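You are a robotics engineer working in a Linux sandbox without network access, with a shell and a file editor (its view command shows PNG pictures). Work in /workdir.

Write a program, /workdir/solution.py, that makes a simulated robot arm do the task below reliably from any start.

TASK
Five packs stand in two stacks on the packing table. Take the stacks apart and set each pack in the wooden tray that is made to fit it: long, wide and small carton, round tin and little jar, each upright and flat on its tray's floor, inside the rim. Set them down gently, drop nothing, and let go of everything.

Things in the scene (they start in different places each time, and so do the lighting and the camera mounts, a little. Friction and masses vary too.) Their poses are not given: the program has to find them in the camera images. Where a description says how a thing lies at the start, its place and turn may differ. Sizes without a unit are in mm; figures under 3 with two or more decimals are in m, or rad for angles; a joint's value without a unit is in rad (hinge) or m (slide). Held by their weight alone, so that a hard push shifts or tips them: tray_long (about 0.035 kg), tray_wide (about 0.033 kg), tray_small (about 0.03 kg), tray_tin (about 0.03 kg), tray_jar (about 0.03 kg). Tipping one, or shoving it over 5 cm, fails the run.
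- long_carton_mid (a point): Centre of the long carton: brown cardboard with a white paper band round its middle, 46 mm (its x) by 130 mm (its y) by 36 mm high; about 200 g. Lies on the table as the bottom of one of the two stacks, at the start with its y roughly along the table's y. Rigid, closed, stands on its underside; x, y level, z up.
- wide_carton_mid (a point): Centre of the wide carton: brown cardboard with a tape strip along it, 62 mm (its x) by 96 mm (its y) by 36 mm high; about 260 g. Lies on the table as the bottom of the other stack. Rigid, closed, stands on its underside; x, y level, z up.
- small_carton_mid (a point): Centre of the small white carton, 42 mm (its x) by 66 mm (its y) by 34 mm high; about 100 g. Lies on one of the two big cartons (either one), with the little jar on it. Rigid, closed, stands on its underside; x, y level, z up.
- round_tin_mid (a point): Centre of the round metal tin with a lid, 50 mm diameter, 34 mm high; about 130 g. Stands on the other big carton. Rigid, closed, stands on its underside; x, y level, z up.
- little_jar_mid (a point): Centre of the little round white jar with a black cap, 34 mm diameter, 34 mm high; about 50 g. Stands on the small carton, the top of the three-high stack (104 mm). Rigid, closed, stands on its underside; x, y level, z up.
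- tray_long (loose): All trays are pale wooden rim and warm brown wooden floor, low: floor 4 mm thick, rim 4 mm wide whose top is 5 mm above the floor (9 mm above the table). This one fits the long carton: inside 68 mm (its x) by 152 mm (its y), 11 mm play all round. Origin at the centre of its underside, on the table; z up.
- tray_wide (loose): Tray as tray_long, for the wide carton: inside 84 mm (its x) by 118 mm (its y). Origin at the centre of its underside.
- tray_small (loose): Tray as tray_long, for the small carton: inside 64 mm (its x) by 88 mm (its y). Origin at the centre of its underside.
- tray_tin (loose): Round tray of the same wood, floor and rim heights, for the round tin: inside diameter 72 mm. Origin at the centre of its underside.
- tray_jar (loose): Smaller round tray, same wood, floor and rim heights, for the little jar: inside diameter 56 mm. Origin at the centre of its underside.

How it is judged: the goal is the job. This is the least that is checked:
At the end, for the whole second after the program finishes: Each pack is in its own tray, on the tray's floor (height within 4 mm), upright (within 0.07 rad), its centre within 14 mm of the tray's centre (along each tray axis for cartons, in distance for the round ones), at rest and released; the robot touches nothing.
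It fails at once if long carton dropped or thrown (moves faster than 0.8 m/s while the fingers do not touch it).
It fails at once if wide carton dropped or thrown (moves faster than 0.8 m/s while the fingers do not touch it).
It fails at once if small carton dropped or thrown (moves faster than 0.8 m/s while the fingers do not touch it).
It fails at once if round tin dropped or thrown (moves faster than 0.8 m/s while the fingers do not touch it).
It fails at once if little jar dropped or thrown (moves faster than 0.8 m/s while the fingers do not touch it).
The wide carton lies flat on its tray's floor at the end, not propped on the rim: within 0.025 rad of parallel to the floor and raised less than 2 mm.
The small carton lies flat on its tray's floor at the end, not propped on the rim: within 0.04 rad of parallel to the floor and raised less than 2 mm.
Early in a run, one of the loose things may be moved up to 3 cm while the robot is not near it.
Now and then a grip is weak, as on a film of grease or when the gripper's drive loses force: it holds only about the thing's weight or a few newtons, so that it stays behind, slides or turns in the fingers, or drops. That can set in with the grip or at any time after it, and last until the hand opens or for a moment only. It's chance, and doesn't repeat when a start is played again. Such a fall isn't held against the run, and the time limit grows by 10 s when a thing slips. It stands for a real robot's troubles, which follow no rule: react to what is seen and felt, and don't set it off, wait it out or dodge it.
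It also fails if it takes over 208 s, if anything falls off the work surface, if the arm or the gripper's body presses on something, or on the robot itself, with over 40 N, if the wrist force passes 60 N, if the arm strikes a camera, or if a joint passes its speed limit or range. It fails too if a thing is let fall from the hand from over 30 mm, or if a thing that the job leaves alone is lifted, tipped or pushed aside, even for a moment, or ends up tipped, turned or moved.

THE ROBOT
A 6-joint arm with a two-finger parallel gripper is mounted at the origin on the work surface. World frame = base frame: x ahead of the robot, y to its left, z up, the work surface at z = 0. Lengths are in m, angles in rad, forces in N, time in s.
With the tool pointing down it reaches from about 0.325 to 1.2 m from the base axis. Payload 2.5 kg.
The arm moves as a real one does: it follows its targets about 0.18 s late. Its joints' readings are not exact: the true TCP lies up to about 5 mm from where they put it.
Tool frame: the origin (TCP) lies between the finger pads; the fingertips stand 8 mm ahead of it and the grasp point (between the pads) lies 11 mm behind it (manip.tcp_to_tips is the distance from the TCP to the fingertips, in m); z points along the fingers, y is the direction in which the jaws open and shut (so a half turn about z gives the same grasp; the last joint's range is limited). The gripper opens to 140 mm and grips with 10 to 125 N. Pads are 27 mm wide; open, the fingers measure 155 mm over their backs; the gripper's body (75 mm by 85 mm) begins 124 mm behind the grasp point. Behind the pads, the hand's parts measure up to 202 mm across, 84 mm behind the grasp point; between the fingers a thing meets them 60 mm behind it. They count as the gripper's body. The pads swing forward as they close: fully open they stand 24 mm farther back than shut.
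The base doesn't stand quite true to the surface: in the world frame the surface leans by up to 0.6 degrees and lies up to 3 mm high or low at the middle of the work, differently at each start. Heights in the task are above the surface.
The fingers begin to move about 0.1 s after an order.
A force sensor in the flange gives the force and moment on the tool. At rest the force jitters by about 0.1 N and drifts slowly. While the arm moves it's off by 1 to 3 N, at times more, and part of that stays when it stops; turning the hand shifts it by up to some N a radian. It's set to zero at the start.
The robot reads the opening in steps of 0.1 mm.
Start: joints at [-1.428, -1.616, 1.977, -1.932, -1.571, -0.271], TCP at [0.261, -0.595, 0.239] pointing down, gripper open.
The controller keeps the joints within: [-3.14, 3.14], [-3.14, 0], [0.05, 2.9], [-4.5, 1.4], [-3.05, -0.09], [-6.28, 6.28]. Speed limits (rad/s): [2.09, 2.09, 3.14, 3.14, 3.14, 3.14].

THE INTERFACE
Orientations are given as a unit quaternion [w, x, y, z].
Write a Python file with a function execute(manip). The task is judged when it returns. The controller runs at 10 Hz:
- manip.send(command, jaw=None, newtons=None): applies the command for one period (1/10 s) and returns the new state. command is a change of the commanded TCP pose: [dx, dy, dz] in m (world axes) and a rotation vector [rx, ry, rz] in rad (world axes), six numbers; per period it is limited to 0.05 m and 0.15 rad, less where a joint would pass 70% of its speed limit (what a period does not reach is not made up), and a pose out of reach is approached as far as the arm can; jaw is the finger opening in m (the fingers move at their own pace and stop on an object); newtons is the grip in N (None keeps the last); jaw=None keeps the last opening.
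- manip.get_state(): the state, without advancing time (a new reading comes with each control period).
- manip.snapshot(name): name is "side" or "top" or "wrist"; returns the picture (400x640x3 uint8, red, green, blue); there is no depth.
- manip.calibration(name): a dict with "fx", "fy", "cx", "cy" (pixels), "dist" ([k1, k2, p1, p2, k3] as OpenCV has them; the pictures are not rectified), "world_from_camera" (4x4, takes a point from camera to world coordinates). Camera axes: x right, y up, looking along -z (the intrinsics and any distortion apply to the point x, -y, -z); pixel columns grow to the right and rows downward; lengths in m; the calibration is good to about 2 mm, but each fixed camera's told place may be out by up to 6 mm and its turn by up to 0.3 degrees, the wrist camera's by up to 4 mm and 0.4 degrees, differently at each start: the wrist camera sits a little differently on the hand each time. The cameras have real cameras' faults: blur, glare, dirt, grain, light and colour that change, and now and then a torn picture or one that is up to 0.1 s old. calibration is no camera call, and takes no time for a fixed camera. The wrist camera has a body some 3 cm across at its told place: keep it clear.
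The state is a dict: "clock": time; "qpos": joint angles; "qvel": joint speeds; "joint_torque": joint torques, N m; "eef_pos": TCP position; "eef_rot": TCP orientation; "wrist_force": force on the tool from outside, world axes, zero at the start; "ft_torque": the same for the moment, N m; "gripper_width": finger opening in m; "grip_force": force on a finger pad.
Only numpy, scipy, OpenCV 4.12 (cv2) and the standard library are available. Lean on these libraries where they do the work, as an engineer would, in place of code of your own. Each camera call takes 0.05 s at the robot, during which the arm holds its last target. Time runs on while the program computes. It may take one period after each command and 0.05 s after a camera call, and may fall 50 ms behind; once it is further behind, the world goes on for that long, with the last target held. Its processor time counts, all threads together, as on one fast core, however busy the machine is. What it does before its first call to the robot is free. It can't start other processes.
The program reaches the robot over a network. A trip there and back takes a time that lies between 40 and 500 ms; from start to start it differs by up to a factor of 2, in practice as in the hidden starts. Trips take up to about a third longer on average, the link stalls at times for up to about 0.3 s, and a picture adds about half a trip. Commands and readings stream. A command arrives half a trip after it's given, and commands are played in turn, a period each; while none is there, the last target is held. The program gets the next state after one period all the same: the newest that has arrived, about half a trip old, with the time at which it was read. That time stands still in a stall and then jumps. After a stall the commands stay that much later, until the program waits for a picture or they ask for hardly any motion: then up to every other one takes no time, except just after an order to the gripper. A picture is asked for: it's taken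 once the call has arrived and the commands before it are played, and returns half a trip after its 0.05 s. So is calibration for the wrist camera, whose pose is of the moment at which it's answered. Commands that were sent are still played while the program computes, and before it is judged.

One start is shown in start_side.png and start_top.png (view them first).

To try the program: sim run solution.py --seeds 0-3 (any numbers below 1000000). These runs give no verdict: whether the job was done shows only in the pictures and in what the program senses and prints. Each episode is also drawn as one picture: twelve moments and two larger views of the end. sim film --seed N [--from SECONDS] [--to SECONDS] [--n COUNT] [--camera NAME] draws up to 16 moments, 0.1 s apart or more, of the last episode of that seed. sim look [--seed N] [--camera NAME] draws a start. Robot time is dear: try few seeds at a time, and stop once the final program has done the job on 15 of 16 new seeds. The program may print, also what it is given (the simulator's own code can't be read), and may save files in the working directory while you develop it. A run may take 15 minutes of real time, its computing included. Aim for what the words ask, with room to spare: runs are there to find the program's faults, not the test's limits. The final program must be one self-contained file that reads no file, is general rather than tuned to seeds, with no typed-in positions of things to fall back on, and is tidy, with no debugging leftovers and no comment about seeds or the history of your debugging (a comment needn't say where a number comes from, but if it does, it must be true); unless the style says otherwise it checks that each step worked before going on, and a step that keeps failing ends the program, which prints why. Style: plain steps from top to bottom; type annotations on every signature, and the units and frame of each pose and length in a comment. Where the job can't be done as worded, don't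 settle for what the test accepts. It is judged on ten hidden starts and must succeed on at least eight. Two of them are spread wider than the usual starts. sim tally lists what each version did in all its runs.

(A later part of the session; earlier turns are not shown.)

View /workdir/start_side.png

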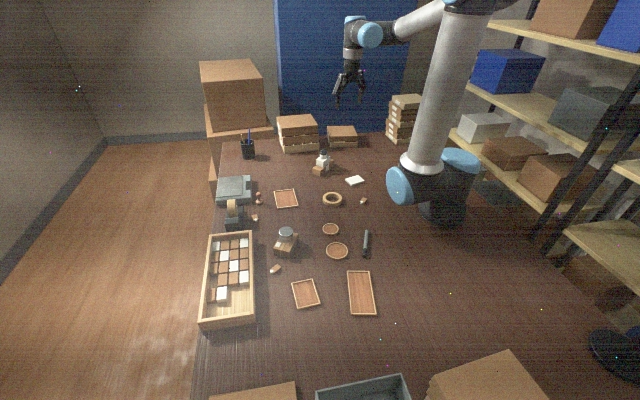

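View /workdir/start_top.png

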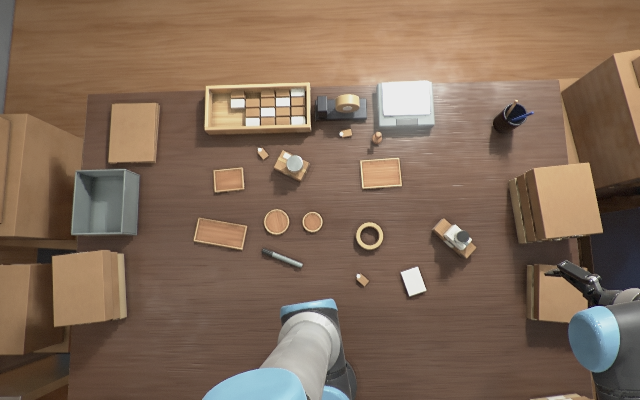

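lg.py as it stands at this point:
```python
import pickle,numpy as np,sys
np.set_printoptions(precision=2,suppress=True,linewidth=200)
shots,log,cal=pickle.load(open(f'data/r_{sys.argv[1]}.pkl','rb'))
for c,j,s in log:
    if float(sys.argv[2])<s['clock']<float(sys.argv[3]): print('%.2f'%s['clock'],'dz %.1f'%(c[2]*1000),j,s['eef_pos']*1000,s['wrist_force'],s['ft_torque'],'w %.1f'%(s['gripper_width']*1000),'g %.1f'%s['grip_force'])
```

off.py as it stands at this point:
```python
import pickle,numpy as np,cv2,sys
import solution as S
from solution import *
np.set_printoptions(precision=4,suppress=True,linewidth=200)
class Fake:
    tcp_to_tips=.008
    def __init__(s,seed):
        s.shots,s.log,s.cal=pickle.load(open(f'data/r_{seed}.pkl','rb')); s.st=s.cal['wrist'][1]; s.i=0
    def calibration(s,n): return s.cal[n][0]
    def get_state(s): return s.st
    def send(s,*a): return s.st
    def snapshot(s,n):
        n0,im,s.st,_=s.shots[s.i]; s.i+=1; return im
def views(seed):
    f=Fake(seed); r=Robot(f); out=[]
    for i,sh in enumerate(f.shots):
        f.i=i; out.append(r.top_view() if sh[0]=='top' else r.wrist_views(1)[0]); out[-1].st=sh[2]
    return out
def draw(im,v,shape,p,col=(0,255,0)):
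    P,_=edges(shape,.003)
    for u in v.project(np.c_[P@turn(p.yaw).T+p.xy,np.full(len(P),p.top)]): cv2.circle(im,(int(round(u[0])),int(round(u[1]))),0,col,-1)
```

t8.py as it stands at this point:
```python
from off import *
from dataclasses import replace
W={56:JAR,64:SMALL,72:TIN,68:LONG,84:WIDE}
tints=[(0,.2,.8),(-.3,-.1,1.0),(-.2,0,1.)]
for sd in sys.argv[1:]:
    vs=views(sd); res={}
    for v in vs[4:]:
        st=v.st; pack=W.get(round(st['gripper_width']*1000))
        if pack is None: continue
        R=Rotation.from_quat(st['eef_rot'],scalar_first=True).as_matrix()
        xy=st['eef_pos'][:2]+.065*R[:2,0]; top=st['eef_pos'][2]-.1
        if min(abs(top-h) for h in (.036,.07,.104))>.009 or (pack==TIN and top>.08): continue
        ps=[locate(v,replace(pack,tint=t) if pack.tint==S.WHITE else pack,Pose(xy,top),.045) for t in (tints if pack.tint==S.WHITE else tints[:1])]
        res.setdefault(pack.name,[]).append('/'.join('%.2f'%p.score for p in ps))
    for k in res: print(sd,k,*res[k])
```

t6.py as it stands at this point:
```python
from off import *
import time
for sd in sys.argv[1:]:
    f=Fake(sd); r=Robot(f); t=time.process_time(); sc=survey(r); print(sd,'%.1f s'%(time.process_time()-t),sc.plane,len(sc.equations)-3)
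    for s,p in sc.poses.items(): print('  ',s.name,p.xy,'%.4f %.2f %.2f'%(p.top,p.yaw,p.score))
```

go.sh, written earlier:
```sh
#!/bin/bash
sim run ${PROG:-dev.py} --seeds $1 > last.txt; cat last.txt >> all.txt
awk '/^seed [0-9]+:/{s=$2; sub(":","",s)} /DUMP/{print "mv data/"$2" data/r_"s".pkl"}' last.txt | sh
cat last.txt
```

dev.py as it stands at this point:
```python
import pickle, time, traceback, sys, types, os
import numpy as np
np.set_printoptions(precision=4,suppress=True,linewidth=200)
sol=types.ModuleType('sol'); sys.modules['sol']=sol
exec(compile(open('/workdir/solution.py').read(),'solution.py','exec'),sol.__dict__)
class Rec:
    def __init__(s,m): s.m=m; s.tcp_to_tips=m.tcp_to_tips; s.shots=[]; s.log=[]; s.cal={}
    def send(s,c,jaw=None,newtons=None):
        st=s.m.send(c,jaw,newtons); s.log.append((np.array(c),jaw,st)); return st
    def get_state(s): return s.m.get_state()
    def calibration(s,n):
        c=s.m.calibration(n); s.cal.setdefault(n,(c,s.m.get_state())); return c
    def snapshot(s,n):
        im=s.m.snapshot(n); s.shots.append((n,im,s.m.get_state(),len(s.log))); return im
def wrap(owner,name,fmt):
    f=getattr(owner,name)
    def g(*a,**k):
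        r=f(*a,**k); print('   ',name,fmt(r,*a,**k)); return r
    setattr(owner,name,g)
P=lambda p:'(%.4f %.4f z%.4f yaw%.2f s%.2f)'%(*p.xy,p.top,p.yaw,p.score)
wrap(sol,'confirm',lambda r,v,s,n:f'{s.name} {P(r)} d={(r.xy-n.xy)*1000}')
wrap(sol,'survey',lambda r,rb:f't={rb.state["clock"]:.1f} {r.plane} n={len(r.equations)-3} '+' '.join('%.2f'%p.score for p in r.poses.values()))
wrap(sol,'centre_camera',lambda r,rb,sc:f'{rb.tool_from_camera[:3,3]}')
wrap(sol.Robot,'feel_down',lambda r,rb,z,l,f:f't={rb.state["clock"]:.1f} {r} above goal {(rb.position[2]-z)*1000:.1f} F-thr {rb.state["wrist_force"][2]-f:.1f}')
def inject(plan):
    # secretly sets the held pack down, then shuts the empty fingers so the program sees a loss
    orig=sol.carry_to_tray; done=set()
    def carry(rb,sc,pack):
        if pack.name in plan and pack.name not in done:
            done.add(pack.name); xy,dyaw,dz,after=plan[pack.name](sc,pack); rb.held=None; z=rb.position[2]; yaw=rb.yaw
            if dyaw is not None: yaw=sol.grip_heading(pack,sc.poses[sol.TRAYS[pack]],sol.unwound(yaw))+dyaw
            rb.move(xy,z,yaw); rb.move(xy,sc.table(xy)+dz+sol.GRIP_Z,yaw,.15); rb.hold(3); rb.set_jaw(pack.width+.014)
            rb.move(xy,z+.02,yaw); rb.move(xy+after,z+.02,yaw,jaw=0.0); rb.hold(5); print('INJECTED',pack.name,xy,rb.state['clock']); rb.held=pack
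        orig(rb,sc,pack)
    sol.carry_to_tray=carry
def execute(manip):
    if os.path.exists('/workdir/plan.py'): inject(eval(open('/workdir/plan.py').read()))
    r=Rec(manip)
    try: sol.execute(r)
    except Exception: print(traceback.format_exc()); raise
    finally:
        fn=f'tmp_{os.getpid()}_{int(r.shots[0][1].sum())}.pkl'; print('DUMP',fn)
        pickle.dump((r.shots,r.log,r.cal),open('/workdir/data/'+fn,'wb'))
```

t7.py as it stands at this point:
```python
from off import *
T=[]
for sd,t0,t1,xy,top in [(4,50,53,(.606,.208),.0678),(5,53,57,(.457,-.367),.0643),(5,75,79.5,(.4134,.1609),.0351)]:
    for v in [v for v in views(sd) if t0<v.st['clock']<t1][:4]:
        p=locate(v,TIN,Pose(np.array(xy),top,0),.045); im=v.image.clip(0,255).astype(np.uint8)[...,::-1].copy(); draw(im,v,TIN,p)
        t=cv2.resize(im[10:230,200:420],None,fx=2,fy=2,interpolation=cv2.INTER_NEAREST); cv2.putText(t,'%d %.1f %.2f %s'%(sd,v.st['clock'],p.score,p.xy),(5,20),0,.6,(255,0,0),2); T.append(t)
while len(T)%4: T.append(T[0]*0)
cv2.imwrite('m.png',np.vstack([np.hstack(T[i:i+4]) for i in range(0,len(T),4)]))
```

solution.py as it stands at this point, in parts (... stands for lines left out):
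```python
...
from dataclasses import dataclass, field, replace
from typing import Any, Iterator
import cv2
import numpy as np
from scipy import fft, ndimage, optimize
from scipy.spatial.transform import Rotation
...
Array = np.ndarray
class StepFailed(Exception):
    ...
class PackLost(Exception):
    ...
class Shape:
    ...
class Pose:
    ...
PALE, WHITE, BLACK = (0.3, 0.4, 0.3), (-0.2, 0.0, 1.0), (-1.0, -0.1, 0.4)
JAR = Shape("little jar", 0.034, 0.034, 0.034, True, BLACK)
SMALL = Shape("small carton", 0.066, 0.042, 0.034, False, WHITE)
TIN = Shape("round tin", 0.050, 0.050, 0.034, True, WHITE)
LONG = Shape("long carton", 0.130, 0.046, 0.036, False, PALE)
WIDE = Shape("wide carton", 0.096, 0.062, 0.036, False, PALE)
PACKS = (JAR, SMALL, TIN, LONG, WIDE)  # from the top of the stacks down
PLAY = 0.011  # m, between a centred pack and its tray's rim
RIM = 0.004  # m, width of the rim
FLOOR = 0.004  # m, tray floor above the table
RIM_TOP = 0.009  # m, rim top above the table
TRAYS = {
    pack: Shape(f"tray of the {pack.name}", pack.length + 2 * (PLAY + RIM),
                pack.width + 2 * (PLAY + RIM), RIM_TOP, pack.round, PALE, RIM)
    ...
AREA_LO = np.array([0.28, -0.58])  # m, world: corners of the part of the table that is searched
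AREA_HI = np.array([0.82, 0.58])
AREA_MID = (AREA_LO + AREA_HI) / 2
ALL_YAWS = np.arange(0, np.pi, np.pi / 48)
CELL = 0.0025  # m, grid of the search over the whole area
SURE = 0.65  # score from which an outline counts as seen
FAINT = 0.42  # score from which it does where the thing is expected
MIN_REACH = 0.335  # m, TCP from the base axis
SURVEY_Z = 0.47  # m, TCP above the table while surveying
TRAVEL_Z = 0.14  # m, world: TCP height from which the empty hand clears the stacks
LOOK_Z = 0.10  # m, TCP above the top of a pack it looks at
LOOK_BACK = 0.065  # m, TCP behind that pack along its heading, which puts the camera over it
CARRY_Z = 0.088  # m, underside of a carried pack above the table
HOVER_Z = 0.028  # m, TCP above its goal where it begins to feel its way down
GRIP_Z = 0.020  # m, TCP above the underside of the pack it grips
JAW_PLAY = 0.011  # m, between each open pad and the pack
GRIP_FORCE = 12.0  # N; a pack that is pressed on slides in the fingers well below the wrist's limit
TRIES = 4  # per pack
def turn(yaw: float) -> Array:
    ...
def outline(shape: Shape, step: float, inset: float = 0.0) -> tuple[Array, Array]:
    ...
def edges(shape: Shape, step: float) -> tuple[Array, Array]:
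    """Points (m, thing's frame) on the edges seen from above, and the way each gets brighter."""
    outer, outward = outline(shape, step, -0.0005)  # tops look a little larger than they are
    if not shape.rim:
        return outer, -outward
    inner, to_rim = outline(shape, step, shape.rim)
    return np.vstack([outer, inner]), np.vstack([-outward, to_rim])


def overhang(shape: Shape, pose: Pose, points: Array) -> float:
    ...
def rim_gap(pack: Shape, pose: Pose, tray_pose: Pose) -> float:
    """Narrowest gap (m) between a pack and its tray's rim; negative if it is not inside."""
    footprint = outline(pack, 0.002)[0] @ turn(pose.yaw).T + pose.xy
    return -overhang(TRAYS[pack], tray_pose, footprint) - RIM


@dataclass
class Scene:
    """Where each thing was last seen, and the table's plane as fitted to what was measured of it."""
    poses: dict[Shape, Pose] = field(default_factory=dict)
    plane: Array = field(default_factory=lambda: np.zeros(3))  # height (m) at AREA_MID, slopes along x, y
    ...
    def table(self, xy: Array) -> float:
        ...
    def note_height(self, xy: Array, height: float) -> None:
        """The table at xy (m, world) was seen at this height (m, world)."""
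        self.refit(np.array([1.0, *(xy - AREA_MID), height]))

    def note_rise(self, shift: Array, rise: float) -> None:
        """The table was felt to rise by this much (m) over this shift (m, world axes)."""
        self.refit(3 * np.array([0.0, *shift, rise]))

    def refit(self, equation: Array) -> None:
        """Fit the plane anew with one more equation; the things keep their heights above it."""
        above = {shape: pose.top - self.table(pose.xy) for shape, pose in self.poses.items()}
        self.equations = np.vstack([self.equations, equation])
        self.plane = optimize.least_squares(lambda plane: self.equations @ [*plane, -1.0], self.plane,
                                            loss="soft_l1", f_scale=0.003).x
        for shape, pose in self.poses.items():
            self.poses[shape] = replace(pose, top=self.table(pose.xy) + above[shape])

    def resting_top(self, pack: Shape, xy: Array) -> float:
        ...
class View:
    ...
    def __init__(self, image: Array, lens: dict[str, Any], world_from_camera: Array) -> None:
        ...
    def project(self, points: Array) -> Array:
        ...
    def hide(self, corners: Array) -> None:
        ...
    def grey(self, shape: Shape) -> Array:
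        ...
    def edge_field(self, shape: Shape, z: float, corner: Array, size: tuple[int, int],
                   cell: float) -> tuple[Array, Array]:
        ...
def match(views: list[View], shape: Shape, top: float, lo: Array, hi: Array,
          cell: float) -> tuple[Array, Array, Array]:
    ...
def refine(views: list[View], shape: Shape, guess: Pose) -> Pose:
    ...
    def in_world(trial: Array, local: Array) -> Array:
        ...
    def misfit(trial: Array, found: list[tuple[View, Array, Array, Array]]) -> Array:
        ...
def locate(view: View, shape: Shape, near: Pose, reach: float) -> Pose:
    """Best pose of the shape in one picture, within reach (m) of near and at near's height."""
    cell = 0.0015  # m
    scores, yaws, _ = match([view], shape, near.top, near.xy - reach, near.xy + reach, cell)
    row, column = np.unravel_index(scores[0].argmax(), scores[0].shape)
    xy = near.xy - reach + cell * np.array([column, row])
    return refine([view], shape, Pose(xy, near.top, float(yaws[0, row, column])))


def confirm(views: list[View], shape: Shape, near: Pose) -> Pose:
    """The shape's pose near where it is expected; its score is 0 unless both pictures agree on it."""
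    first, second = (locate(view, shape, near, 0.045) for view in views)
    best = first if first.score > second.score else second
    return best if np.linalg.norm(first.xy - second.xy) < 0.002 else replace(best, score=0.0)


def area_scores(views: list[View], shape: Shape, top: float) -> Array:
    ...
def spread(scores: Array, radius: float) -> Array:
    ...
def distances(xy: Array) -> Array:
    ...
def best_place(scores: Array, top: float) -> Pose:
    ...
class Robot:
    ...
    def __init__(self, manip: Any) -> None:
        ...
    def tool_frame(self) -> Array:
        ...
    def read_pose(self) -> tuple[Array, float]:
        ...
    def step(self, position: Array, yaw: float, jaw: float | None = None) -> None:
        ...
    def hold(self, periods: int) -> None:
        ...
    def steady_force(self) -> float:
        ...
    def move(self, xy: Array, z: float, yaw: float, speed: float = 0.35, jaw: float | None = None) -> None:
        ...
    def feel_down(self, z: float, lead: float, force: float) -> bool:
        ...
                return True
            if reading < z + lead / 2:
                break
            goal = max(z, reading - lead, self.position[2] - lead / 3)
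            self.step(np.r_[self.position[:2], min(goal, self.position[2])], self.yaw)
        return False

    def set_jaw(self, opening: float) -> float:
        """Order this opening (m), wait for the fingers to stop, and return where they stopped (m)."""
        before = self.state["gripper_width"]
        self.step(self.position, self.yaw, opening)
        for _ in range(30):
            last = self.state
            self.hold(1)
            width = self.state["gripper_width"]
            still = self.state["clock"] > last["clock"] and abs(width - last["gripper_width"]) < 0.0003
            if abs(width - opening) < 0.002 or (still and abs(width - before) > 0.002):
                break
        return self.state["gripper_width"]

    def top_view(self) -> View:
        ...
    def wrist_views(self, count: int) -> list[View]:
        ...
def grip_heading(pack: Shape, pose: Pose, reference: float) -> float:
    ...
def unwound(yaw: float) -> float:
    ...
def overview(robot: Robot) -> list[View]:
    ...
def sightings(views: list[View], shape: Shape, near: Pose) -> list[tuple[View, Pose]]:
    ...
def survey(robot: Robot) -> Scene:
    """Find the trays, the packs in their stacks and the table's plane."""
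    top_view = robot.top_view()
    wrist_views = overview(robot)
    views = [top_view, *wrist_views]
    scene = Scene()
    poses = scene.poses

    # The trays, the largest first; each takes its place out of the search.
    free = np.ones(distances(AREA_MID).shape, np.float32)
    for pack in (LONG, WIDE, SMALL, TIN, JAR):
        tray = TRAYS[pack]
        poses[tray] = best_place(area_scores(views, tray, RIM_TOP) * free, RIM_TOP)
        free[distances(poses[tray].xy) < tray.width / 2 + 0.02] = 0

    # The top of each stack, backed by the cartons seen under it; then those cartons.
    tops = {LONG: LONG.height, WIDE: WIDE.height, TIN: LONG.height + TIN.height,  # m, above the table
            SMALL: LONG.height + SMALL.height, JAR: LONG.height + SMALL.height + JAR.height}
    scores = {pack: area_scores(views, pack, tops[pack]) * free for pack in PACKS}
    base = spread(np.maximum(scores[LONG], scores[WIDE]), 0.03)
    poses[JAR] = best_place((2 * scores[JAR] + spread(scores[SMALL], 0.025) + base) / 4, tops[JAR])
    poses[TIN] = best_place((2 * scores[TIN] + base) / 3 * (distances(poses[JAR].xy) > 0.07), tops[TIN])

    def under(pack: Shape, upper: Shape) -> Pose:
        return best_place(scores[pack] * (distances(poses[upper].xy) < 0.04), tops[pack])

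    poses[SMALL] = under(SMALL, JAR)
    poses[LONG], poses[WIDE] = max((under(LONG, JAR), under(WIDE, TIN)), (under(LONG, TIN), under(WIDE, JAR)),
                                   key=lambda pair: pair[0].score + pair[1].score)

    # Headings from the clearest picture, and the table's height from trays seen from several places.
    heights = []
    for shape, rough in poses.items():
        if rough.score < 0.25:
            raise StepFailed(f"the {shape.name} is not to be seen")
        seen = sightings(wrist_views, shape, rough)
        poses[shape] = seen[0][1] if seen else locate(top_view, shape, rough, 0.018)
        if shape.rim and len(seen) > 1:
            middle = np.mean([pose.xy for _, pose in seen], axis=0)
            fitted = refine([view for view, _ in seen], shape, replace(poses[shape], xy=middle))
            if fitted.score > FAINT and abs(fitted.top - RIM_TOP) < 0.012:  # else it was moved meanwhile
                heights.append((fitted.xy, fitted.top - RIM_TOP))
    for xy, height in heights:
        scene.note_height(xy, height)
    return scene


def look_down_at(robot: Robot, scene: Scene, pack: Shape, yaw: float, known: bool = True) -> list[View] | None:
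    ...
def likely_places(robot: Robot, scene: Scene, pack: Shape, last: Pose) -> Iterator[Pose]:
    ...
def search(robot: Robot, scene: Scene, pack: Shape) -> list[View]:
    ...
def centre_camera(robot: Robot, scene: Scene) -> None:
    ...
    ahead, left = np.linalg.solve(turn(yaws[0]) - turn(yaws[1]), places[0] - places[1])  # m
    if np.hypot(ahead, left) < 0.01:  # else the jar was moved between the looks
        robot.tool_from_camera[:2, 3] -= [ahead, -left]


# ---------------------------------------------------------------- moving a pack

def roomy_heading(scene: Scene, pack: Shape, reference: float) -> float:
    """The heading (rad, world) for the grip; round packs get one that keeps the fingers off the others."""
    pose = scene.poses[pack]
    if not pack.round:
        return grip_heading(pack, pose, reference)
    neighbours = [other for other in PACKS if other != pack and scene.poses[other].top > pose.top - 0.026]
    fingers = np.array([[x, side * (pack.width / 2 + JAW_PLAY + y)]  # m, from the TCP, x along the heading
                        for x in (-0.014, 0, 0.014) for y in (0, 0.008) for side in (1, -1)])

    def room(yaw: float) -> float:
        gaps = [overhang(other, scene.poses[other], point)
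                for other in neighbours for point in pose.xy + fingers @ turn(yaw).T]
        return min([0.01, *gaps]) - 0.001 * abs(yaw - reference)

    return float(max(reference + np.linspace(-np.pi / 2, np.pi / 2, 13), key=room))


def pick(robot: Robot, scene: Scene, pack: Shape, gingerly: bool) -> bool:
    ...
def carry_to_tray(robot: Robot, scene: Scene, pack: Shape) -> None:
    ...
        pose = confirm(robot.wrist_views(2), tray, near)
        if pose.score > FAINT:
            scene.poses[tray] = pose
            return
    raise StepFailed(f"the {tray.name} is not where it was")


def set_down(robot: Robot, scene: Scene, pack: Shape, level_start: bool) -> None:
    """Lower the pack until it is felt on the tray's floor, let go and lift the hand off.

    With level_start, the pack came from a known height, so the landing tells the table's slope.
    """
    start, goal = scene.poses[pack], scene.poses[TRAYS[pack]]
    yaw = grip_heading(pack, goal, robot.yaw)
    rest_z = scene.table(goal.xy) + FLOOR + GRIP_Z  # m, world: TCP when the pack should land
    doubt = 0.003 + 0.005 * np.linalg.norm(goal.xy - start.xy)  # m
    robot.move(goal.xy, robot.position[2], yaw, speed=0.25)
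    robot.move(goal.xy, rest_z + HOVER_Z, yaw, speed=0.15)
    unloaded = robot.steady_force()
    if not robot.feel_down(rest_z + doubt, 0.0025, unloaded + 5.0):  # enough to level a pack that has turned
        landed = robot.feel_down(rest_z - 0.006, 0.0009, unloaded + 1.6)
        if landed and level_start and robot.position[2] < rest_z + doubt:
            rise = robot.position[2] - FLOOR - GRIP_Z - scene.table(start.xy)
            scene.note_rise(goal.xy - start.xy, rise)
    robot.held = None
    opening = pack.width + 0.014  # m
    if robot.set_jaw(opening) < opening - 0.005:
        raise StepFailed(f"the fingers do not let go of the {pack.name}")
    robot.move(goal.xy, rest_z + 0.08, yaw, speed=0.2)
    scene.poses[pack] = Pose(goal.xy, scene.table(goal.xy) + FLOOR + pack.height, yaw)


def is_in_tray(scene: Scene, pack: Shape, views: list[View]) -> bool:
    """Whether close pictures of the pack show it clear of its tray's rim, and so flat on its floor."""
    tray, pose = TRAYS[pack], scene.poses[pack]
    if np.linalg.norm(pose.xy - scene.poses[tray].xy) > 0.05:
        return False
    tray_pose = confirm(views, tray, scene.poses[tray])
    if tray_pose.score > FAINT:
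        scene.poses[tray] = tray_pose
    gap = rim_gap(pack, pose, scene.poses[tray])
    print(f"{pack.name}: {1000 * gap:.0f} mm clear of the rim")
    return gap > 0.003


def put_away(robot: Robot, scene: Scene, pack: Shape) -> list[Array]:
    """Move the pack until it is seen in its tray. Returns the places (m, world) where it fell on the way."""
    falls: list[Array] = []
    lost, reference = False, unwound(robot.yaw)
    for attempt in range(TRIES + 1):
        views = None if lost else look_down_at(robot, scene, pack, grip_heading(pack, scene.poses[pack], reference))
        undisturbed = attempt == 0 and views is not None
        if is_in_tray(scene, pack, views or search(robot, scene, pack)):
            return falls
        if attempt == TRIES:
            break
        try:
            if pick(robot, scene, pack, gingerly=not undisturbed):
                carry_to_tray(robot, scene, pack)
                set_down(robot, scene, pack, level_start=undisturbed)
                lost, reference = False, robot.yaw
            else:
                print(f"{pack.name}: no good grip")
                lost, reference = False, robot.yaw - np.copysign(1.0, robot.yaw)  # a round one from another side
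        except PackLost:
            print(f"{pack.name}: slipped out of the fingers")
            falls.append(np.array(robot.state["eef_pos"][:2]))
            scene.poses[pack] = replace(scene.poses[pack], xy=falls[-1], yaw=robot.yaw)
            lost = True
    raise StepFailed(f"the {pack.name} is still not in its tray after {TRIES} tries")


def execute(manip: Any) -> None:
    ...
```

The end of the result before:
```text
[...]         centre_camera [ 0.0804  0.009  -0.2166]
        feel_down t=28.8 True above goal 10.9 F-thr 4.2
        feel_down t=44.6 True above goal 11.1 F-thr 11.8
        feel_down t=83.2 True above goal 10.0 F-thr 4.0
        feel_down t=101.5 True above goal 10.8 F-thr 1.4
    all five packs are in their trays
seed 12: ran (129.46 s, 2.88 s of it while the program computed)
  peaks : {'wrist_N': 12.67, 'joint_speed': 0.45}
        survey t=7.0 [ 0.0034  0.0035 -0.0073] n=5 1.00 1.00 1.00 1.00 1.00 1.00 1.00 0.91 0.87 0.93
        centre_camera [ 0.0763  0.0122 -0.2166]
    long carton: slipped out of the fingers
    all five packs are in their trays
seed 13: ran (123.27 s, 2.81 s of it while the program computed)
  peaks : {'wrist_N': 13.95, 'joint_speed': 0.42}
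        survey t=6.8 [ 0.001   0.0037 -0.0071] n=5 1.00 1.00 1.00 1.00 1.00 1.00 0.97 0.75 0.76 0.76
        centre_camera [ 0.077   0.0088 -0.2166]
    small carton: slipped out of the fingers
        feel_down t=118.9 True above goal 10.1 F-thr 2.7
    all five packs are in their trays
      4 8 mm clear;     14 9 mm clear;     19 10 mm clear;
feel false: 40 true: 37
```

```bash
cd /workdir; awk '/^seed 10:/,/DUMP/' last.txt; python3 lg.py 10 60 64; awk '/^seed 11:/,/DUMP/' last.txt | grep -E "feel|confirm"; for s in 6 12 13; do awk "/^seed $s:/,/DUMP/" last.txt | grep -B3 -A8 slipped; echo; done
```

```text
seed 10: ran (63.58 s, 2.43 s of it while the program computed)
  peaks (forces smoothed over 0.04 s; joint_speed as a share of its limit): {'wrist_N': 8.15, 'joint_speed': 0.41}
  printed:
        survey t=6.8 [-0.0023  0.0028 -0.0034] n=5 1.00 1.00 0.82 1.00 1.00 0.58 0.99 0.45 0.79 0.88
        confirm little jar (0.4208 0.4448 z0.0998 yaw-0.00 s1.00) d=[-3.4492  0.3061]
        confirm little jar (0.4196 0.4379 z0.0998 yaw-0.00 s1.00) d=[-1.1737 -6.9387]
        centre_camera [ 0.0803  0.015  -0.2166]
        confirm little jar (0.4237 0.4409 z0.0998 yaw-0.00 s1.00) d=[4.0867 3.0451]
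        confirm tray of the little jar (0.4256 -0.0628 z0.0066 yaw-0.00 s0.94) d=[-12.7496   6.2702]
        feel_down t=30.1 False above goal 0.0 F-thr -4.7
        feel_down t=34.2 True above goal 4.9 F-thr 1.4
        confirm little jar (0.4261 -0.0624 z0.0355 yaw-0.00 s0.99) d=[0.4628 0.3785]
        confirm tray of the little jar (0.4258 -0.0630 z0.0066 yaw0.00 s0.99) d=[ 0.1622 -0.1916]
    little jar: 10 mm clear of the rim
        confirm small carton (0.4245 0.4326 z0.0668 yaw1.81 s0.96) d=[-0.7404  5.6478]
        confirm tray of the small carton (0.4543 -0.3320 z0.0070 yaw1.85 s1.00) d=[-0.7296 -4.009 ]
        feel_down t=55.5 False above goal 0.0 F-thr -5.0
        feel_down t=61.6 True above goal 2.0 F-thr 2.7
    stopped: the fingers do not let go of the small carton
    DUMP tmp_29754_82694999.pkl
60.09 dz -0.2 None [ 454.28 -331.94   20.75] [ 2.84 -1.37 -0.82] [ 0.02  0.04 -0.  ] w 41.6 g 12.0
60.20 dz -0.2 None [ 454.28 -331.94   20.53] [ 3.17 -1.48 -0.75] [ 0.03  0.05 -0.  ] w 41.6 g 12.0
60.27 dz -0.2 None [ 454.28 -331.94   20.38] [ 3.28 -1.26 -0.9 ] [0.02 0.05 0.  ] w 41.6 g 12.0
60.37 dz -0.2 None [ 454.28 -331.94   20.19] [ 3.23 -1.37 -0.7 ] [0.03 0.05 0.  ] w 41.6 g 12.0
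60.48 dz -0.2 None [ 454.28 -331.94   19.94] [ 3.07 -1.19 -1.07] [0.02 0.05 0.01] w 41.6 g 12.0
60.58 dz -0.2 None [ 454.28 -331.94   19.73] [ 2.94 -1.29 -0.86] [0.02 0.05 0.01] w 41.6 g 12.0
60.65 dz -0.2 None [ 454.28 -331.94   19.6 ] [ 2.99 -1.16 -0.89] [0.02 0.05 0.01] w 41.6 g 12.0
60.80 dz -0.1 None [ 454.28 -331.94   19.32] [ 3.08 -1.27 -0.91] [0.02 0.05 0.01] w 41.6 g 12.0
60.89 dz -0.3 None [ 454.28 -331.94   19.12] [ 3.13 -1.12 -0.82] [0.02 0.05 0.01] w 41.6 g 12.0
61.00 dz -0.2 None [ 454.28 -331.94   18.9 ] [ 2.7  -1.16 -0.93] [0.02 0.05 0.01] w 41.6 g 12.0
61.09 dz -0.2 None [ 454.28 -331.94   18.73] [ 3.06 -1.16 -0.82] [0.02 0.05 0.01] w 41.6 g 12.0
61.18 dz -0.2 None [ 454.28 -331.94   18.53] [ 3.51 -1.17 -0.76] [0.02 0.05 0.01] w 41.6 g 12.0
61.29 dz -0.2 None [ 454.28 -331.94   18.3 ] [ 3.56 -1.13 -0.67] [0.02 0.05 0.02] w 41.6 g 12.0
61.36 dz -0.2 None [ 454.28 -331.94   18.15] [ 3.34 -1.1  -0.79] [0.02 0.05 0.02] w 41.6 g 12.0
61.48 dz -0.1 None [ 454.31 -331.97   17.95] [ 3.06 -0.62  1.33] [0.19 0.17 0.  ] w 41.6 g 12.2
61.56 dz 0.7 None [ 454.36 -332.05   17.88] [2.61 0.22 3.43] [ 0.34  0.29 -0.02] w 41.6 g 12.3
61.67 dz 0.0 0.056 [ 454.46 -332.17   17.79] [2.06 0.38 6.61] [ 0.47  0.42 -0.02] w 41.6 g 12.6
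61.79 dz 0.0 None [ 454.53 -332.27   17.78] [2.08 0.37 6.69] [ 0.47  0.45 -0.02] w 41.6 g 12.7
61.87 dz 0.0 None [ 454.52 -332.26   17.88] [ 3.76 -1.94  1.65] [-0.25 -0.1   0.02] w 41.6 g 12.2
61.99 dz 0.0 None [ 454.3  -331.96   17.81] [ 3.08 -1.6  -1.01] [ 0.04  0.06 -0.  ] w 50.4 g 13.7
62.08 dz 0.0 None [ 454.27 -331.92   17.83] [ 3.   -1.4  -1.21] [0.02 0.04 0.  ] w 50.4 g 13.7
        confirm little jar (0.4531 -0.2701 z0.1031 yaw0.00 s0.94) d=[-1.2594 -1.6839]
        confirm little jar (0.4581 -0.2712 z0.1031 yaw-0.00 s0.99) d=[ 4.9941 -1.087 ]
        confirm little jar (0.4563 -0.2681 z0.1031 yaw-0.00 s0.99) d=[-1.8012  3.124 ]
        confirm tray of the little jar (0.5478 0.0544 z0.0033 yaw0.00 s0.98) d=[0.8986 2.9532]
        feel_down t=28.4 False above goal 0.0 F-thr -4.4
        feel_down t=28.8 True above goal 10.9 F-thr 4.2
        confirm little jar (0.5480 0.0541 z0.0322 yaw-0.00 s0.99) d=[ 0.2252 -0.3382]
        confirm tray of the little jar (0.5490 0.0537 z0.0033 yaw0.00 s0.96) d=[ 1.1693 -0.6768]
        confirm small carton (0.4587 -0.2763 z0.0693 yaw2.25 s1.00) d=[2.4892 3.1972]
        confirm tray of the small carton (0.6412 -0.2836 z0.0089 yaw1.60 s0.99) d=[3.0381 4.373 ]
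        feel_down t=44.5 False above goal 0.0 F-thr -1.9
        feel_down t=44.6 True above goal 11.1 F-thr 11.8
        confirm small carton (0.6412 -0.2848 z0.0378 yaw1.60 s1.00) d=[-0.027  -1.1698]
        confirm tray of the small carton (0.6410 -0.2836 z0.0089 yaw1.60 s1.00) d=[-0.2411  0.0258]
        confirm round tin (0.3849 0.3633 z0.0591 yaw0.00 s0.92) d=[-1.2157  8.4271]
        confirm tray of the round tin (0.4945 0.1799 z0.0012 yaw0.00 s1.00) d=[0.3588 2.1187]
        feel_down t=62.8 False above goal 0.0 F-thr -5.4
        feel_down t=66.1 True above goal 4.3 F-thr 7.3
        confirm round tin (0.4948 0.1796 z0.0313 yaw0.00 s1.00) d=[ 0.3045 -0.2752]
        confirm tray of the round tin (0.4960 0.1800 z0.0024 yaw-0.00 s0.94) d=[1.4262 0.1944]
        confirm long carton (0.4677 -0.2891 z0.0344 yaw2.27 s1.00) d=[2.8019 3.4722]
        confirm tray of the long carton (0.6647 -0.0839 z0.0051 yaw1.58 s0.99) d=[3.6946 3.3557]
        feel_down t=82.6 False above goal 0.0 F-thr -4.6
        feel_down t=83.2 True above goal 10.0 F-thr 4.0
        confirm long carton (0.6643 -0.0845 z0.0361 yaw1.58 s1.00) d=[-0.3636 -0.6396]
        confirm tray of the long carton (0.6634 -0.0834 z0.0052 yaw1.57 s1.00) d=[-1.259   0.4636]
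        confirm wide carton (0.3800 0.3596 z0.0276 yaw0.30 s1.00) d=[-1.2086  9.3565]
        confirm tray of the wide carton (0.6596 0.1807 z0.0041 yaw1.77 s0.96) d=[3.5353 2.8705]
        feel_down t=101.2 False above goal 0.0 F-thr -5.0
        feel_down t=101.5 True above goal 10.8 F-thr 1.4
        confirm wide carton (0.6595 0.1799 z0.0351 yaw1.77 s1.00) d=[-0.1302 -0.8275]
        confirm tray of the wide carton (0.6584 0.1807 z0.0041 yaw1.77 s1.00) d=[-1.2311  0.0481]
        confirm tray of the little jar (0.5626 0.1587 z0.0115 yaw0.00 s0.98) d=[-1.5443 -0.2066]
    little jar: 9 mm clear of the rim
        confirm small carton (0.6527 -0.1974 z0.0720 yaw2.46 s0.95) d=[-0.4685  2.7263]
    small carton: slipped out of the fingers
        confirm small carton (0.6530 -0.1966 z0.0720 yaw2.46 s0.95) d=[0.2498 0.8135]
        feel_down t=53.9 False above goal 0.0 F-thr -4.5
        confirm tray of the small carton (0.5380 -0.1598 z0.0112 yaw1.52 s0.93) d=[-1.5809  1.6996]
        feel_down t=64.7 False above goal 0.0 F-thr -4.8
        feel_down t=67.2 True above goal 6.0 F-thr 3.4
        confirm small carton (0.5386 -0.1600 z0.0402 yaw1.53 s0.95) d=[ 0.6306 -0.2249]
        confirm tray of the small carton (0.5400 -0.1610 z0.0112 yaw1.52 s0.99) d=[ 2.0875 -1.141 ]
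    small carton: 9 mm clear of the rim

        confirm tray of the round tin (0.4966 0.1966 z0.0110 yaw-0.00 s0.90) d=[ 1.5355 -0.2523]
    round tin: 9 mm clear of the rim
        confirm long carton (0.6620 -0.0511 z0.0399 yaw2.04 s0.89) d=[-2.0314 -1.1391]
    long carton: slipped out of the fingers
        confirm long carton (0.6594 -0.0527 z0.0399 yaw2.03 s0.93) d=[-2.7695 -1.5655]
        feel_down t=86.4 False above goal 0.0 F-thr -4.5
        confirm tray of the long carton (0.5498 0.4063 z0.0100 yaw1.60 s1.00) d=[-1.0136 -3.5152]
        feel_down t=98.0 False above goal 0.0 F-thr -4.8
        feel_down t=100.4 True above goal 7.0 F-thr 1.0
        confirm long carton (0.5498 0.4062 z0.0410 yaw1.60 s0.92) d=[-0.009  -0.0956]
        confirm tray of the long carton (0.5487 0.4069 z0.0100 yaw1.59 s1.00) d=[-1.1498  0.6192]
    long carton: 10 mm clear of the rim

        confirm tray of the little jar (0.5834 0.0406 z0.0095 yaw0.00 s0.98) d=[-0.852   0.7811]
    little jar: 9 mm clear of the rim
        confirm small carton (0.4741 0.1677 z0.0700 yaw1.97 s0.95) d=[-1.4333  4.1483]
    small carton: slipped out of the fingers
        confirm small carton (0.4743 0.1671 z0.0699 yaw1.97 s0.95) d=[-0.0763 -0.6204]
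        feel_down t=50.1 False above goal 0.0 F-thr -4.8
        confirm tray of the small carton (0.5802 -0.1223 z0.0102 yaw1.56 s0.99) d=[-1.304   3.5544]
        feel_down t=61.0 False above goal 0.0 F-thr -5.0
        feel_down t=64.4 True above goal 4.0 F-thr 2.6
        confirm small carton (0.5806 -0.1228 z0.0392 yaw1.57 s0.96) d=[ 0.3869 -0.424 ]
        confirm tray of the small carton (0.5797 -0.1222 z0.0102 yaw1.57 s1.00) d=[-0.5013  0.1565]
    small carton: 10 mm clear of the rim
```

```bash
cd /workdir; python3 - <<'E'
s=open('solution.py').read()
a=s.index("    plane: Array = field("); b=s.index("    def refit(")
s=s[:a]+'''    # The table's height (m, world) at AREA_MID, its slopes along x and y, and how much too high (m) it looks.
    plane: Array = field(default_factory=lambda: np.zeros(4))
    # Weighted equations for these, [four factors, value (m)]; the first four expect each to be small.
    equations: Array = field(default_factory=lambda: np.c_[np.diag([0.4, 0.4, 0.4, 1.0]), np.zeros(4)])

    def table(self, xy: Array) -> float:
        """Height (m, world) of the table at xy (m, world)."""
        return float(self.plane[:3] @ [1.0, *(xy - AREA_MID)])

    def note_seen(self, xy: Array, height: float) -> None:
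        """The table at xy (m, world) was seen at this height (m, world)."""
        self.refit(np.array([1.0, *(xy - AREA_MID), 1.0, height]))

    def note_felt(self, xy: Array, height: float) -> None:
        """The table at xy (m, world) was felt to be at this height (m, world)."""
        self.refit(5 * np.array([1.0, *(xy - AREA_MID), 0.0, height]))

'''+s[b:]
s=s.replace("scene.note_height(xy, height)","scene.note_seen(xy, height)")
s=s.replace('''    def set_jaw(''','''    def land(self, z: float, doubt: float, depth: float) -> float | None:
        """Feel the way down to a contact expected with the TCP at z (m, world), creeping from doubt (m)
        above it to at most depth (m) below. Returns the TCP height (m, world) of the contact, if any."""
        unloaded = self.steady_force()
        # The first threshold is high enough to level a pack that has turned in the fingers.
        if self.feel_down(z + doubt, 0.0025, unloaded + 5.0) or self.feel_down(z - depth, 0.001, unloaded + 1.6):
            return float(self.position[2])
        return None

    def set_jaw(''')
a=s.index("def set_down("); b=s.index("def is_in_tray(")
s=s[:a]+'''def set_down(robot: Robot, scene: Scene, pack: Shape, from_stack: bool) -> None:
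    """Lower the pack until it is felt on the tray's floor, let go and lift the hand off.

    A pack from_stack was gripped at a known height, so its landing tells the table's height.
    """
    goal = scene.poses[TRAYS[pack]]
    yaw = grip_heading(pack, goal, robot.yaw)
    rest_z = scene.table(goal.xy) + FLOOR + GRIP_Z  # m, world: TCP when the pack should land
    doubt = 0.003 + 0.005 * float(np.linalg.norm(goal.xy - scene.poses[pack].xy))  # m
    robot.move(goal.xy, robot.position[2], yaw, speed=0.25)
    robot.move(goal.xy, rest_z + HOVER_Z, yaw, speed=0.15)
    contact = robot.land(rest_z, doubt, 0.007)
    if from_stack and contact is not None and contact < rest_z + doubt:  # else it has slid in the fingers
        scene.note_felt(goal.xy, contact - FLOOR - GRIP_Z)
    robot.held = None
    if robot.set_jaw(pack.width + 0.006) < pack.width + 0.001:  # no wider until the tips are over the rim
        raise StepFailed(f"the fingers do not let go of the {pack.name}")
    robot.move(goal.xy, robot.position[2] + 0.008, yaw, speed=0.03)
    robot.move(goal.xy, rest_z + 0.08, yaw, speed=0.2, jaw=pack.width + 2 * JAW_PLAY)
    scene.poses[pack] = Pose(goal.xy, scene.table(goal.xy) + FLOOR + pack.height, yaw)


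'''+s[b:]
s=s.replace("set_down(robot, scene, pack, level_start=undisturbed)","set_down(robot, scene, pack, from_stack=undisturbed)")
s=s.replace('''def roomy_heading(''','''def feel_stack(robot: Robot, scene: Scene, pack: Shape) -> None:
    """Measure a stack's height with a light touch of the shut fingers on its top pack."""
    pose = scene.poses[pack]
    touch_z = pose.top + robot.manip.tcp_to_tips  # m, world: TCP when the tips should touch
    robot.move(pose.xy, touch_z + 0.02, robot.yaw, jaw=0.0)
    contact = robot.land(touch_z, 0.007, 0.016)
    robot.move(pose.xy, robot.position[2] + 0.012, robot.yaw, speed=0.05)
    if contact is None:
        raise StepFailed(f"the {pack.name} is not felt where it is seen")
    scene.note_felt(pose.xy, scene.table(pose.xy) + contact - touch_z)
    robot.set_jaw(pack.width + 2 * JAW_PLAY)


def roomy_heading(''')
s=s.replace("""        try:
            if pick(""","""        if undisturbed and pack in (JAR, TIN) and scene.poses[pack].top > scene.table(scene.poses[pack].xy) + 0.05:
            feel_stack(robot, scene, pack)
        try:
            if pick(""")
open('solution.py','w').write(s)
d=open('dev.py').read()
d=d.replace("wrap(sol.Robot,'feel_down'","wrap(sol.Robot,'land',lambda r,rb,z,d,dp:f't={rb.state[\"clock\"]:.1f} {rb.held.name if rb.held else \"PROBE\"} err {None if r is None else round((r-z)*1000,1)} doubt {d*1000:.1f}')\n#wrap(sol.Robot,'feel_down'").replace("len(r.equations)-3","len(r.equations)-4")
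open('dev.py','w').write(d)
E
cat > summ.sh <<'E'
grep -E "^seed.*(ran|stopped)|peaks|survey|slipped|no good|stopped:|all five|Error|s0\.[0-6]|land" ${1:-last.txt} | sed 's/(forces smoothed.*limit)//' | awk '/ land /{sub(/ *land t=[0-9.]* /,""); sub(/ doubt.*/,""); printf "  [%s]",$0; f=1; next} {if(f)print ""; f=0; print}'; grep -o "[-0-9]* mm clear" ${1:-last.txt} | sort -n | uniq -c | tr '\n' ';'; echo
E
./go.sh 10-11 >/dev/null; bash summ.sh
```

```text
seed 10: ran (144.21 s, 2.8 s of it while the program computed)
  peaks : {'wrist_N': 28.57, 'joint_speed': 0.43}
        survey t=6.8 [-0.002   0.0018 -0.0026 -0.0003] n=5 1.00 1.00 0.82 1.00 1.00 0.58 0.99 0.45 0.79 0.88
  [PROBE err 10.7]  [little jar err -0.7]  [small carton err 1.3]  [PROBE err -0.2]  [round tin err -0.3]  [long carton err -0.5]  [wide carton err -0.1]
    all five packs are in their trays
seed 11: ran (139.32 s, 2.83 s of it while the program computed)
  peaks : {'wrist_N': 12.95, 'joint_speed': 0.5}
        survey t=6.7 [-0.0043  0.0018 -0.0135 -0.0006] n=5 1.00 1.00 1.00 1.00 1.00 0.60 1.00 0.71 0.64 0.60
  [PROBE err 1.6]  [little jar err 4.6]  [small carton err 1.5]  [PROBE err 1.5]  [round tin err -0.3]  [long carton err 0.7]
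        confirm long carton (0.6629 -0.0908 z0.0425 yaw1.58 s0.50) d=[ 0.1328 -7.2674]
    wide carton: slipped out of the fingers
  [wide carton err 0.2]
    all five packs are in their trays
      1 3 mm clear;      3 9 mm clear;      5 10 mm clear;      1 11 mm clear;
```

```bash
cd /workdir; awk '/^seed 11:/,/DUMP/' last.txt | tail -22; cat > t9.py <<'E'
from off import *
sd,t0,t1=sys.argv[1],float(sys.argv[2]),float(sys.argv[3]); pack=eval(sys.argv[4]); near=eval(sys.argv[5])
T=[]
for v in [v for v in views(sd) if t0<v.st['clock']<t1][:4]:
    p=locate(v,pack,Pose(np.array(near[:2]),near[2],0),.045); im=v.image.clip(0,255).astype(np.uint8)[...,::-1].copy(); draw(im,v,pack,p)
    t=cv2.resize(im[0:260,190:430],None,fx=3,fy=3,interpolation=cv2.INTER_NEAREST); cv2.putText(t,'%.1f %.2f %s'%(v.st['clock'],p.score,p.xy),(5,20),0,.6,(255,0,0),2); T.append(t)
cv2.imwrite('m.png',np.hstack(T))
E
t=$(awk '/^seed 11:/,/DUMP/' last.txt | grep "land.*long" | sed 's/.*t=\([0-9.]*\).*/\1/'); python3 t9.py 11 $t $(python3 -c "print($t+5.5)") LONG "(.663,-.0835,.0425)"
```

View /workdir/m.png

```text
        land t=67.4 PROBE err 1.5 doubt 7.0
        confirm tray of the round tin (0.4970 0.1808 z0.0088 yaw0.00 s0.99) d=[2.8396 3.1145]
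        land t=81.8 round tin err -0.3 doubt 4.1
        confirm round tin (0.4977 0.1808 z0.0377 yaw0.00 s1.00) d=[ 0.6596 -0.0669]
        confirm tray of the round tin (0.4963 0.1805 z0.0087 yaw0.00 s0.96) d=[-0.6778 -0.3588]
    round tin: 10 mm clear of the rim
        confirm long carton (0.4678 -0.2888 z0.0373 yaw2.27 s1.00) d=[2.8541 3.7805]
        confirm tray of the long carton (0.6628 -0.0836 z0.0111 yaw1.58 s1.00) d=[1.8037 3.676 ]
        land t=100.2 long carton err 0.7 doubt 4.4
        confirm long carton (0.6629 -0.0908 z0.0425 yaw1.58 s0.50) d=[ 0.1328 -7.2674]
        confirm tray of the long carton (0.6639 -0.0832 z0.0115 yaw1.57 s1.00) d=[1.1024 0.3809]
    long carton: 3 mm clear of the rim
        confirm wide carton (0.3805 0.3592 z0.0339 yaw0.30 s1.00) d=[-0.7936  8.9644]
    wide carton: slipped out of the fingers
        confirm wide carton (0.3793 0.3604 z0.0339 yaw0.30 s1.00) d=[-1.191   1.1181]
        confirm tray of the wide carton (0.6578 0.1808 z0.0104 yaw1.77 s0.95) d=[1.7417 2.9638]
        land t=134.7 wide carton err 0.2 doubt 4.7
        confirm wide carton (0.6580 0.1804 z0.0414 yaw1.77 s1.00) d=[ 0.1355 -0.4143]
        confirm tray of the wide carton (0.6589 0.1810 z0.0104 yaw1.77 s1.00) d=[1.0699 0.2022]
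    wide carton: 10 mm clear of the rim
    all five packs are in their trays
    DUMP tmp_9978_126271481.pkl
```

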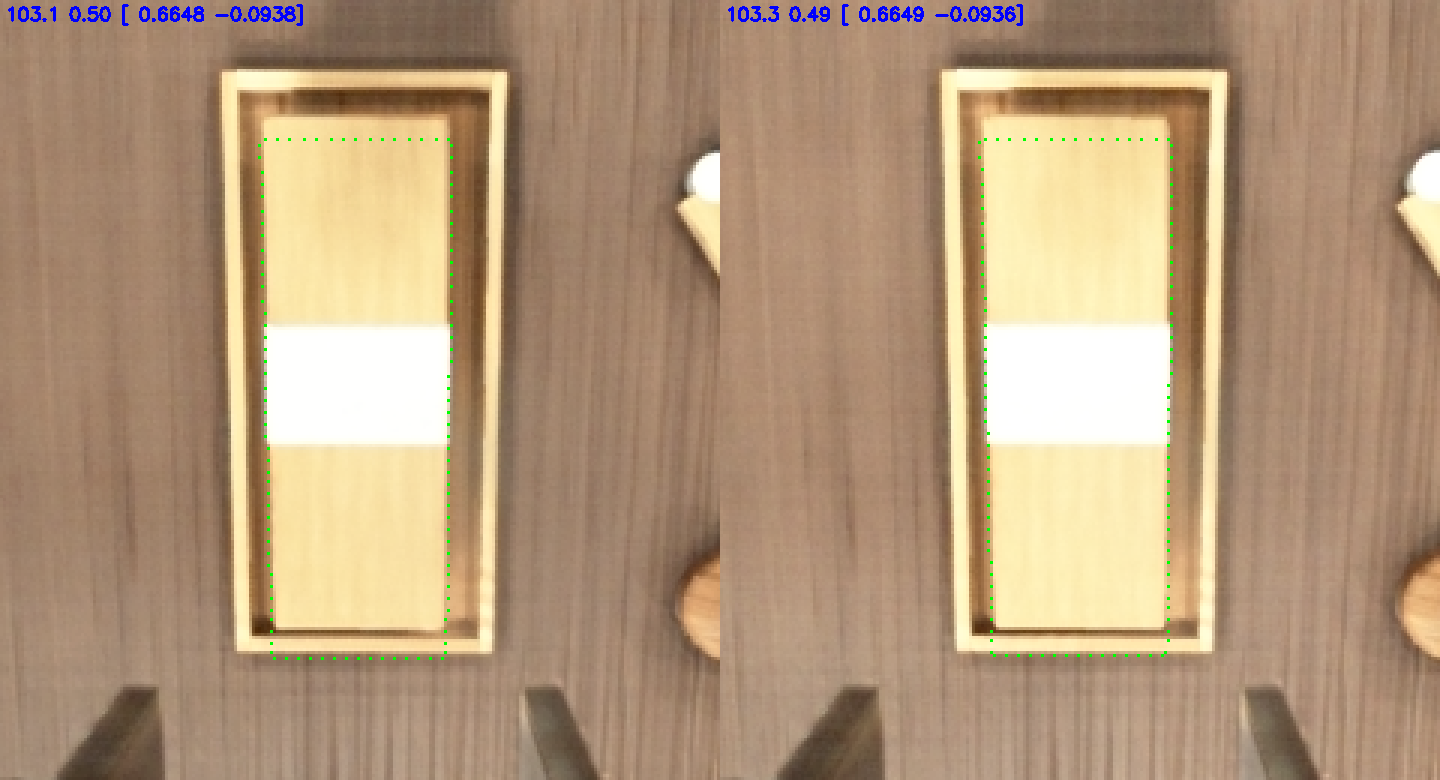

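```bash
cd /workdir; python3 t8.py 3 4 5 6 7 8 9 10 11 12 13 > before.txt; python3 - <<'E'
s=open('solution.py').read()
a=s.index("    row, column = np.unravel_index(scores[0].argmax()"); b=s.index("def confirm(")
s=s[:a]+'''    scores, yaws = scores[0], yaws[0]
    peaks = np.argwhere((scores == cv2.dilate(scores, np.ones((3, 3)))) & (scores >= 0.75 * scores.max()))
    fits = [refine([view], shape, Pose(near.xy - reach + cell * np.array([column, row]), near.top, yaws[row, column]))
            for row, column in sorted(peaks, key=lambda peak: -scores[tuple(peak)])[:4]]
    return max(fits, key=lambda pose: pose.score, default=replace(near, score=0.0))


'''+s[b:]
s=s.replace("outer, outward = outline(shape, step, -0.0005)  # tops look a little larger than they are","outer, outward = outline(shape, step, -0.0006 if shape.round else 0.0)  # lids stand a little proud")
s=s.replace("""    robot.move(pose.xy, touch_z + 0.02, robot.yaw, jaw=0.0)
    contact = robot.land(touch_z, 0.007, 0.016)""","""    doubt = 0.011 if pack == PACKS[0] else 0.005  # m; before the first touch only the camera tells heights
    robot.move(pose.xy, touch_z + doubt + 0.012, robot.yaw, jaw=0.0)
    contact = robot.land(touch_z, doubt, 0.018)""")
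open('solution.py','w').write(s)
E
python3 t8.py 3 4 5 6 7 8 9 10 11 12 13 > after.txt; for f in before after; do echo $f; sed -E 's#[0-9.]+/[0-9.]+/##g' $f.txt | grep -E " 0\.[0-7]"; done; python3 t6.py 9 10 11 | grep -v tray
```

```text
before
3 little jar 1.00 1.00 1.00 1.00 1.00 1.00 0.15 0.15 0.23 0.23 0.83 0.88 0.99 0.97
4 wide carton 0.95 0.97 0.68 0.78
5 round tin 0.67 0.64 1.00 1.00 0.48 0.50
8 round tin 0.76 0.80 0.99 1.00
10 long carton 1.00 1.00 0.88 0.76
11 long carton 1.00 1.00 0.50 0.49
after
3 little jar 1.00 0.98 1.00 0.98 1.00 1.00 0.16 0.15 0.24 0.27 0.86 0.90 0.99 0.97
5 round tin 0.67 0.65 1.00 1.00 0.46 0.47
8 round tin 0.75 0.80 1.00 1.00
9 long carton 0.94 0.95 0.98 0.76
9 2.3 s [-0.0022  0.0008 -0.0044 -0.0003] 6
   little jar [ 0.5099 -0.2578] 0.1029 0.00 0.99
   round tin [ 0.3888 -0.4041] 0.0695 0.00 0.47
   small carton [ 0.5067 -0.2585] 0.0689 0.08 0.71
   long carton [ 0.5063 -0.2597] 0.0350 0.20 0.54
   wide carton [ 0.3893 -0.3828] 0.0354 2.18 0.82
10 2.4 s [-0.0021  0.0018 -0.0025 -0.0003] 6
   little jar [0.421  0.4454] 0.1006 0.00 0.68
   round tin [0.5853 0.3833] 0.0670 -0.00 0.99
   small carton [0.4252 0.4271] 0.0666 1.82 0.42
   long carton [0.4325 0.409 ] 0.0327 1.92 0.43
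   wide carton [0.5966 0.3905] 0.0330 0.93 0.86
11 2.2 s [-0.0042  0.002  -0.0132 -0.0006] 6
   little jar [ 0.4543 -0.2684] 0.1032 -0.00 0.61
   round tin [0.3861 0.3549] 0.0608 -0.00 1.00
   small carton [ 0.4561 -0.2795] 0.0693 2.24 0.73
   long carton [ 0.465  -0.2925] 0.0355 2.26 0.64
   wide carton [0.3812 0.3502] 0.0269 0.30 0.60
```

```bash
cd /workdir; cat > t10.py <<'E'
from off import *
ob=S.best_place; rec=[]
def bp(sc,top):
    p=ob(sc,top); q=ob(sc*(distances(p.xy)>.06),top); rec.append('%.2f/%.2f'%(p.score,q.score)); return p
S.best_place=bp
print('   tlong     twide     tsmall    ttin      tjar      jar       tin       small  | A: long wide | B: long wide')
for sd in sys.argv[1:]:
    rec.clear(); survey(Robot(Fake(sd))); print(sd.rjust(2),*rec[:7],*[r[:4] for r in rec[7:]])
E
python3 t10.py $(seq 0 13)
python3 - <<'E'
d=open('dev.py').read()
d=d.replace("def execute(manip):\n","""def drops(names):
    orig=sol.carry_to_tray; step=sol.Robot.step; cnt={}
    def carry(rb,sc,pack):
        if pack.name in names: cnt['n']=names.pop(pack.name); cnt['w']=pack.width
        orig(rb,sc,pack)
    def st(rb,p,y,jaw=None):
        if 'n' in cnt:
            cnt['n']-=1
            if cnt['n']==0: jaw=cnt['w']+.0005; print('DROP',rb.state['clock'],p)
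            if cnt['n']==-3: jaw=0.0; cnt.clear()
        step(rb,p,y,jaw)
    sol.carry_to_tray=carry; sol.Robot.step=st
def execute(manip):
    if os.path.exists('/workdir/drops.py'): drops(eval(open('/workdir/drops.py').read()))
""")
open('dev.py','w').write(d)
E
echo "{'little jar':8,'small carton':9,'long carton':8}" > drops.py; ./go.sh 7 | cut -c1-150; mv drops.py drops_a.py
```

```text
   tlong     twide     tsmall    ttin      tjar      jar       tin       small  | A: long wide | B: long wide
 0 0.45/0.26 0.49/0.25 0.59/0.21 0.59/0.34 0.58/0.15 0.62/0.42 0.64/0.37 0.48 0.31 0.50 0.47 0.56
 1 0.44/0.28 0.43/0.27 0.57/0.26 0.53/0.44 0.59/0.16 0.61/0.43 0.68/0.40 0.53 0.58 0.64 0.31 0.41
 2 0.49/0.25 0.57/0.24 0.48/0.21 0.61/0.43 0.54/0.16 0.52/0.41 0.73/0.32 0.54 0.48 0.70 0.31 0.41
 3 0.46/0.29 0.63/0.24 0.52/0.20 0.65/0.42 0.65/0.17 0.59/0.45 0.76/0.40 0.49 0.48 0.68 0.31 0.44
 4 0.46/0.24 0.50/0.22 0.48/0.20 0.55/0.39 0.54/0.16 0.63/0.45 0.73/0.38 0.59 0.60 0.62 0.33 0.27
 5 0.62/0.29 0.52/0.24 0.47/0.23 0.59/0.42 0.59/0.18 0.61/0.44 0.75/0.40 0.61 0.60 0.72 0.34 0.41
 6 0.51/0.26 0.55/0.24 0.58/0.21 0.62/0.36 0.57/0.16 0.69/0.40 0.71/0.36 0.64 0.35 0.28 0.51 0.63
 7 0.53/0.27 0.60/0.25 0.56/0.28 0.69/0.40 0.35/0.18 0.62/0.43 0.65/0.36 0.60 0.62 0.63 0.33 0.35
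 8 0.46/0.29 0.57/0.25 0.55/0.26 0.61/0.39 0.59/0.15 0.67/0.45 0.71/0.38 0.60 0.41 0.35 0.59 0.63
 9 0.44/0.23 0.46/0.25 0.53/0.19 0.54/0.39 0.50/0.14 0.54/0.31 0.42/0.32 0.57 0.48 0.46 0.28 0.38
10 0.49/0.27 0.50/0.22 0.43/0.23 0.61/0.38 0.47/0.15 0.58/0.44 0.72/0.43 0.55 0.57 0.57 0.36 0.26
11 0.43/0.31 0.58/0.27 0.61/0.21 0.54/0.38 0.50/0.14 0.60/0.40 0.69/0.40 0.57 0.55 0.55 0.23 0.36
12 0.50/0.28 0.56/0.26 0.52/0.25 0.67/0.42 0.60/0.16 0.60/0.43 0.74/0.43 0.55 0.53 0.61 0.35 0.39
13 0.50/0.23 0.55/0.22 0.45/0.20 0.49/0.27 0.31/0.16 0.66/0.40 0.72/0.39 0.59 0.32 0.33 0.64 0.60
seed 7: ran (46.96 s, 2.62 s of it while the program computed)
  peaks (forces smoothed over 0.04 s; joint_speed as a share of its limit): {'wrist_N': 13.39, 'joint_speed': 0.39}
  printed:
        survey t=6.9 [ 0.0019  0.0011 -0.0015  0.0003] n=5 1.00 1.00 1.00 1.00 1.00 0.98 0.85 0.77 0.76 0.87
        confirm little jar (0.5141 -0.1143 z0.1060 yaw-0.00 s0.85) d=[0.2069 0.7291]
        confirm little jar (0.5134 -0.1167 z0.1060 yaw0.00 s1.00) d=[-0.6975 -2.4481]
        centre_camera [ 0.0783  0.0125 -0.2166]
        confirm little jar (0.5150 -0.1158 z0.1060 yaw0.00 s0.99) d=[1.6128 0.9146]
        land t=25.1 PROBE err 1.4 doubt 11.0
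    DROP 28.8083 [ 0.6037 -0.004   0.1113]
    little jar: slipped out of the fingers
        confirm little jar (0.6570 0.0362 z0.0372 yaw0.00 s0.19) d=[44.8424 29.7374]
        confirm little jar (0.6570 0.0421 z0.0372 yaw-0.00 s0.00) d=[44.9021 35.5643]
        confirm little jar (0.3799 -0.1328 z0.0374 yaw0.00 s0.26) d=[-24.8403  37.7149]
        confirm little jar (0.3842 -0.1714 z0.0374 yaw-0.00 s0.00) d=[-20.5341  -0.871 ]
    stopped: the little jar is nowhere to be seen standing upright
    DUMP tmp_14776_76769459.pkl
seed 7 drawn, picture: /workdir/pics/film_22_7.png
1 run
```

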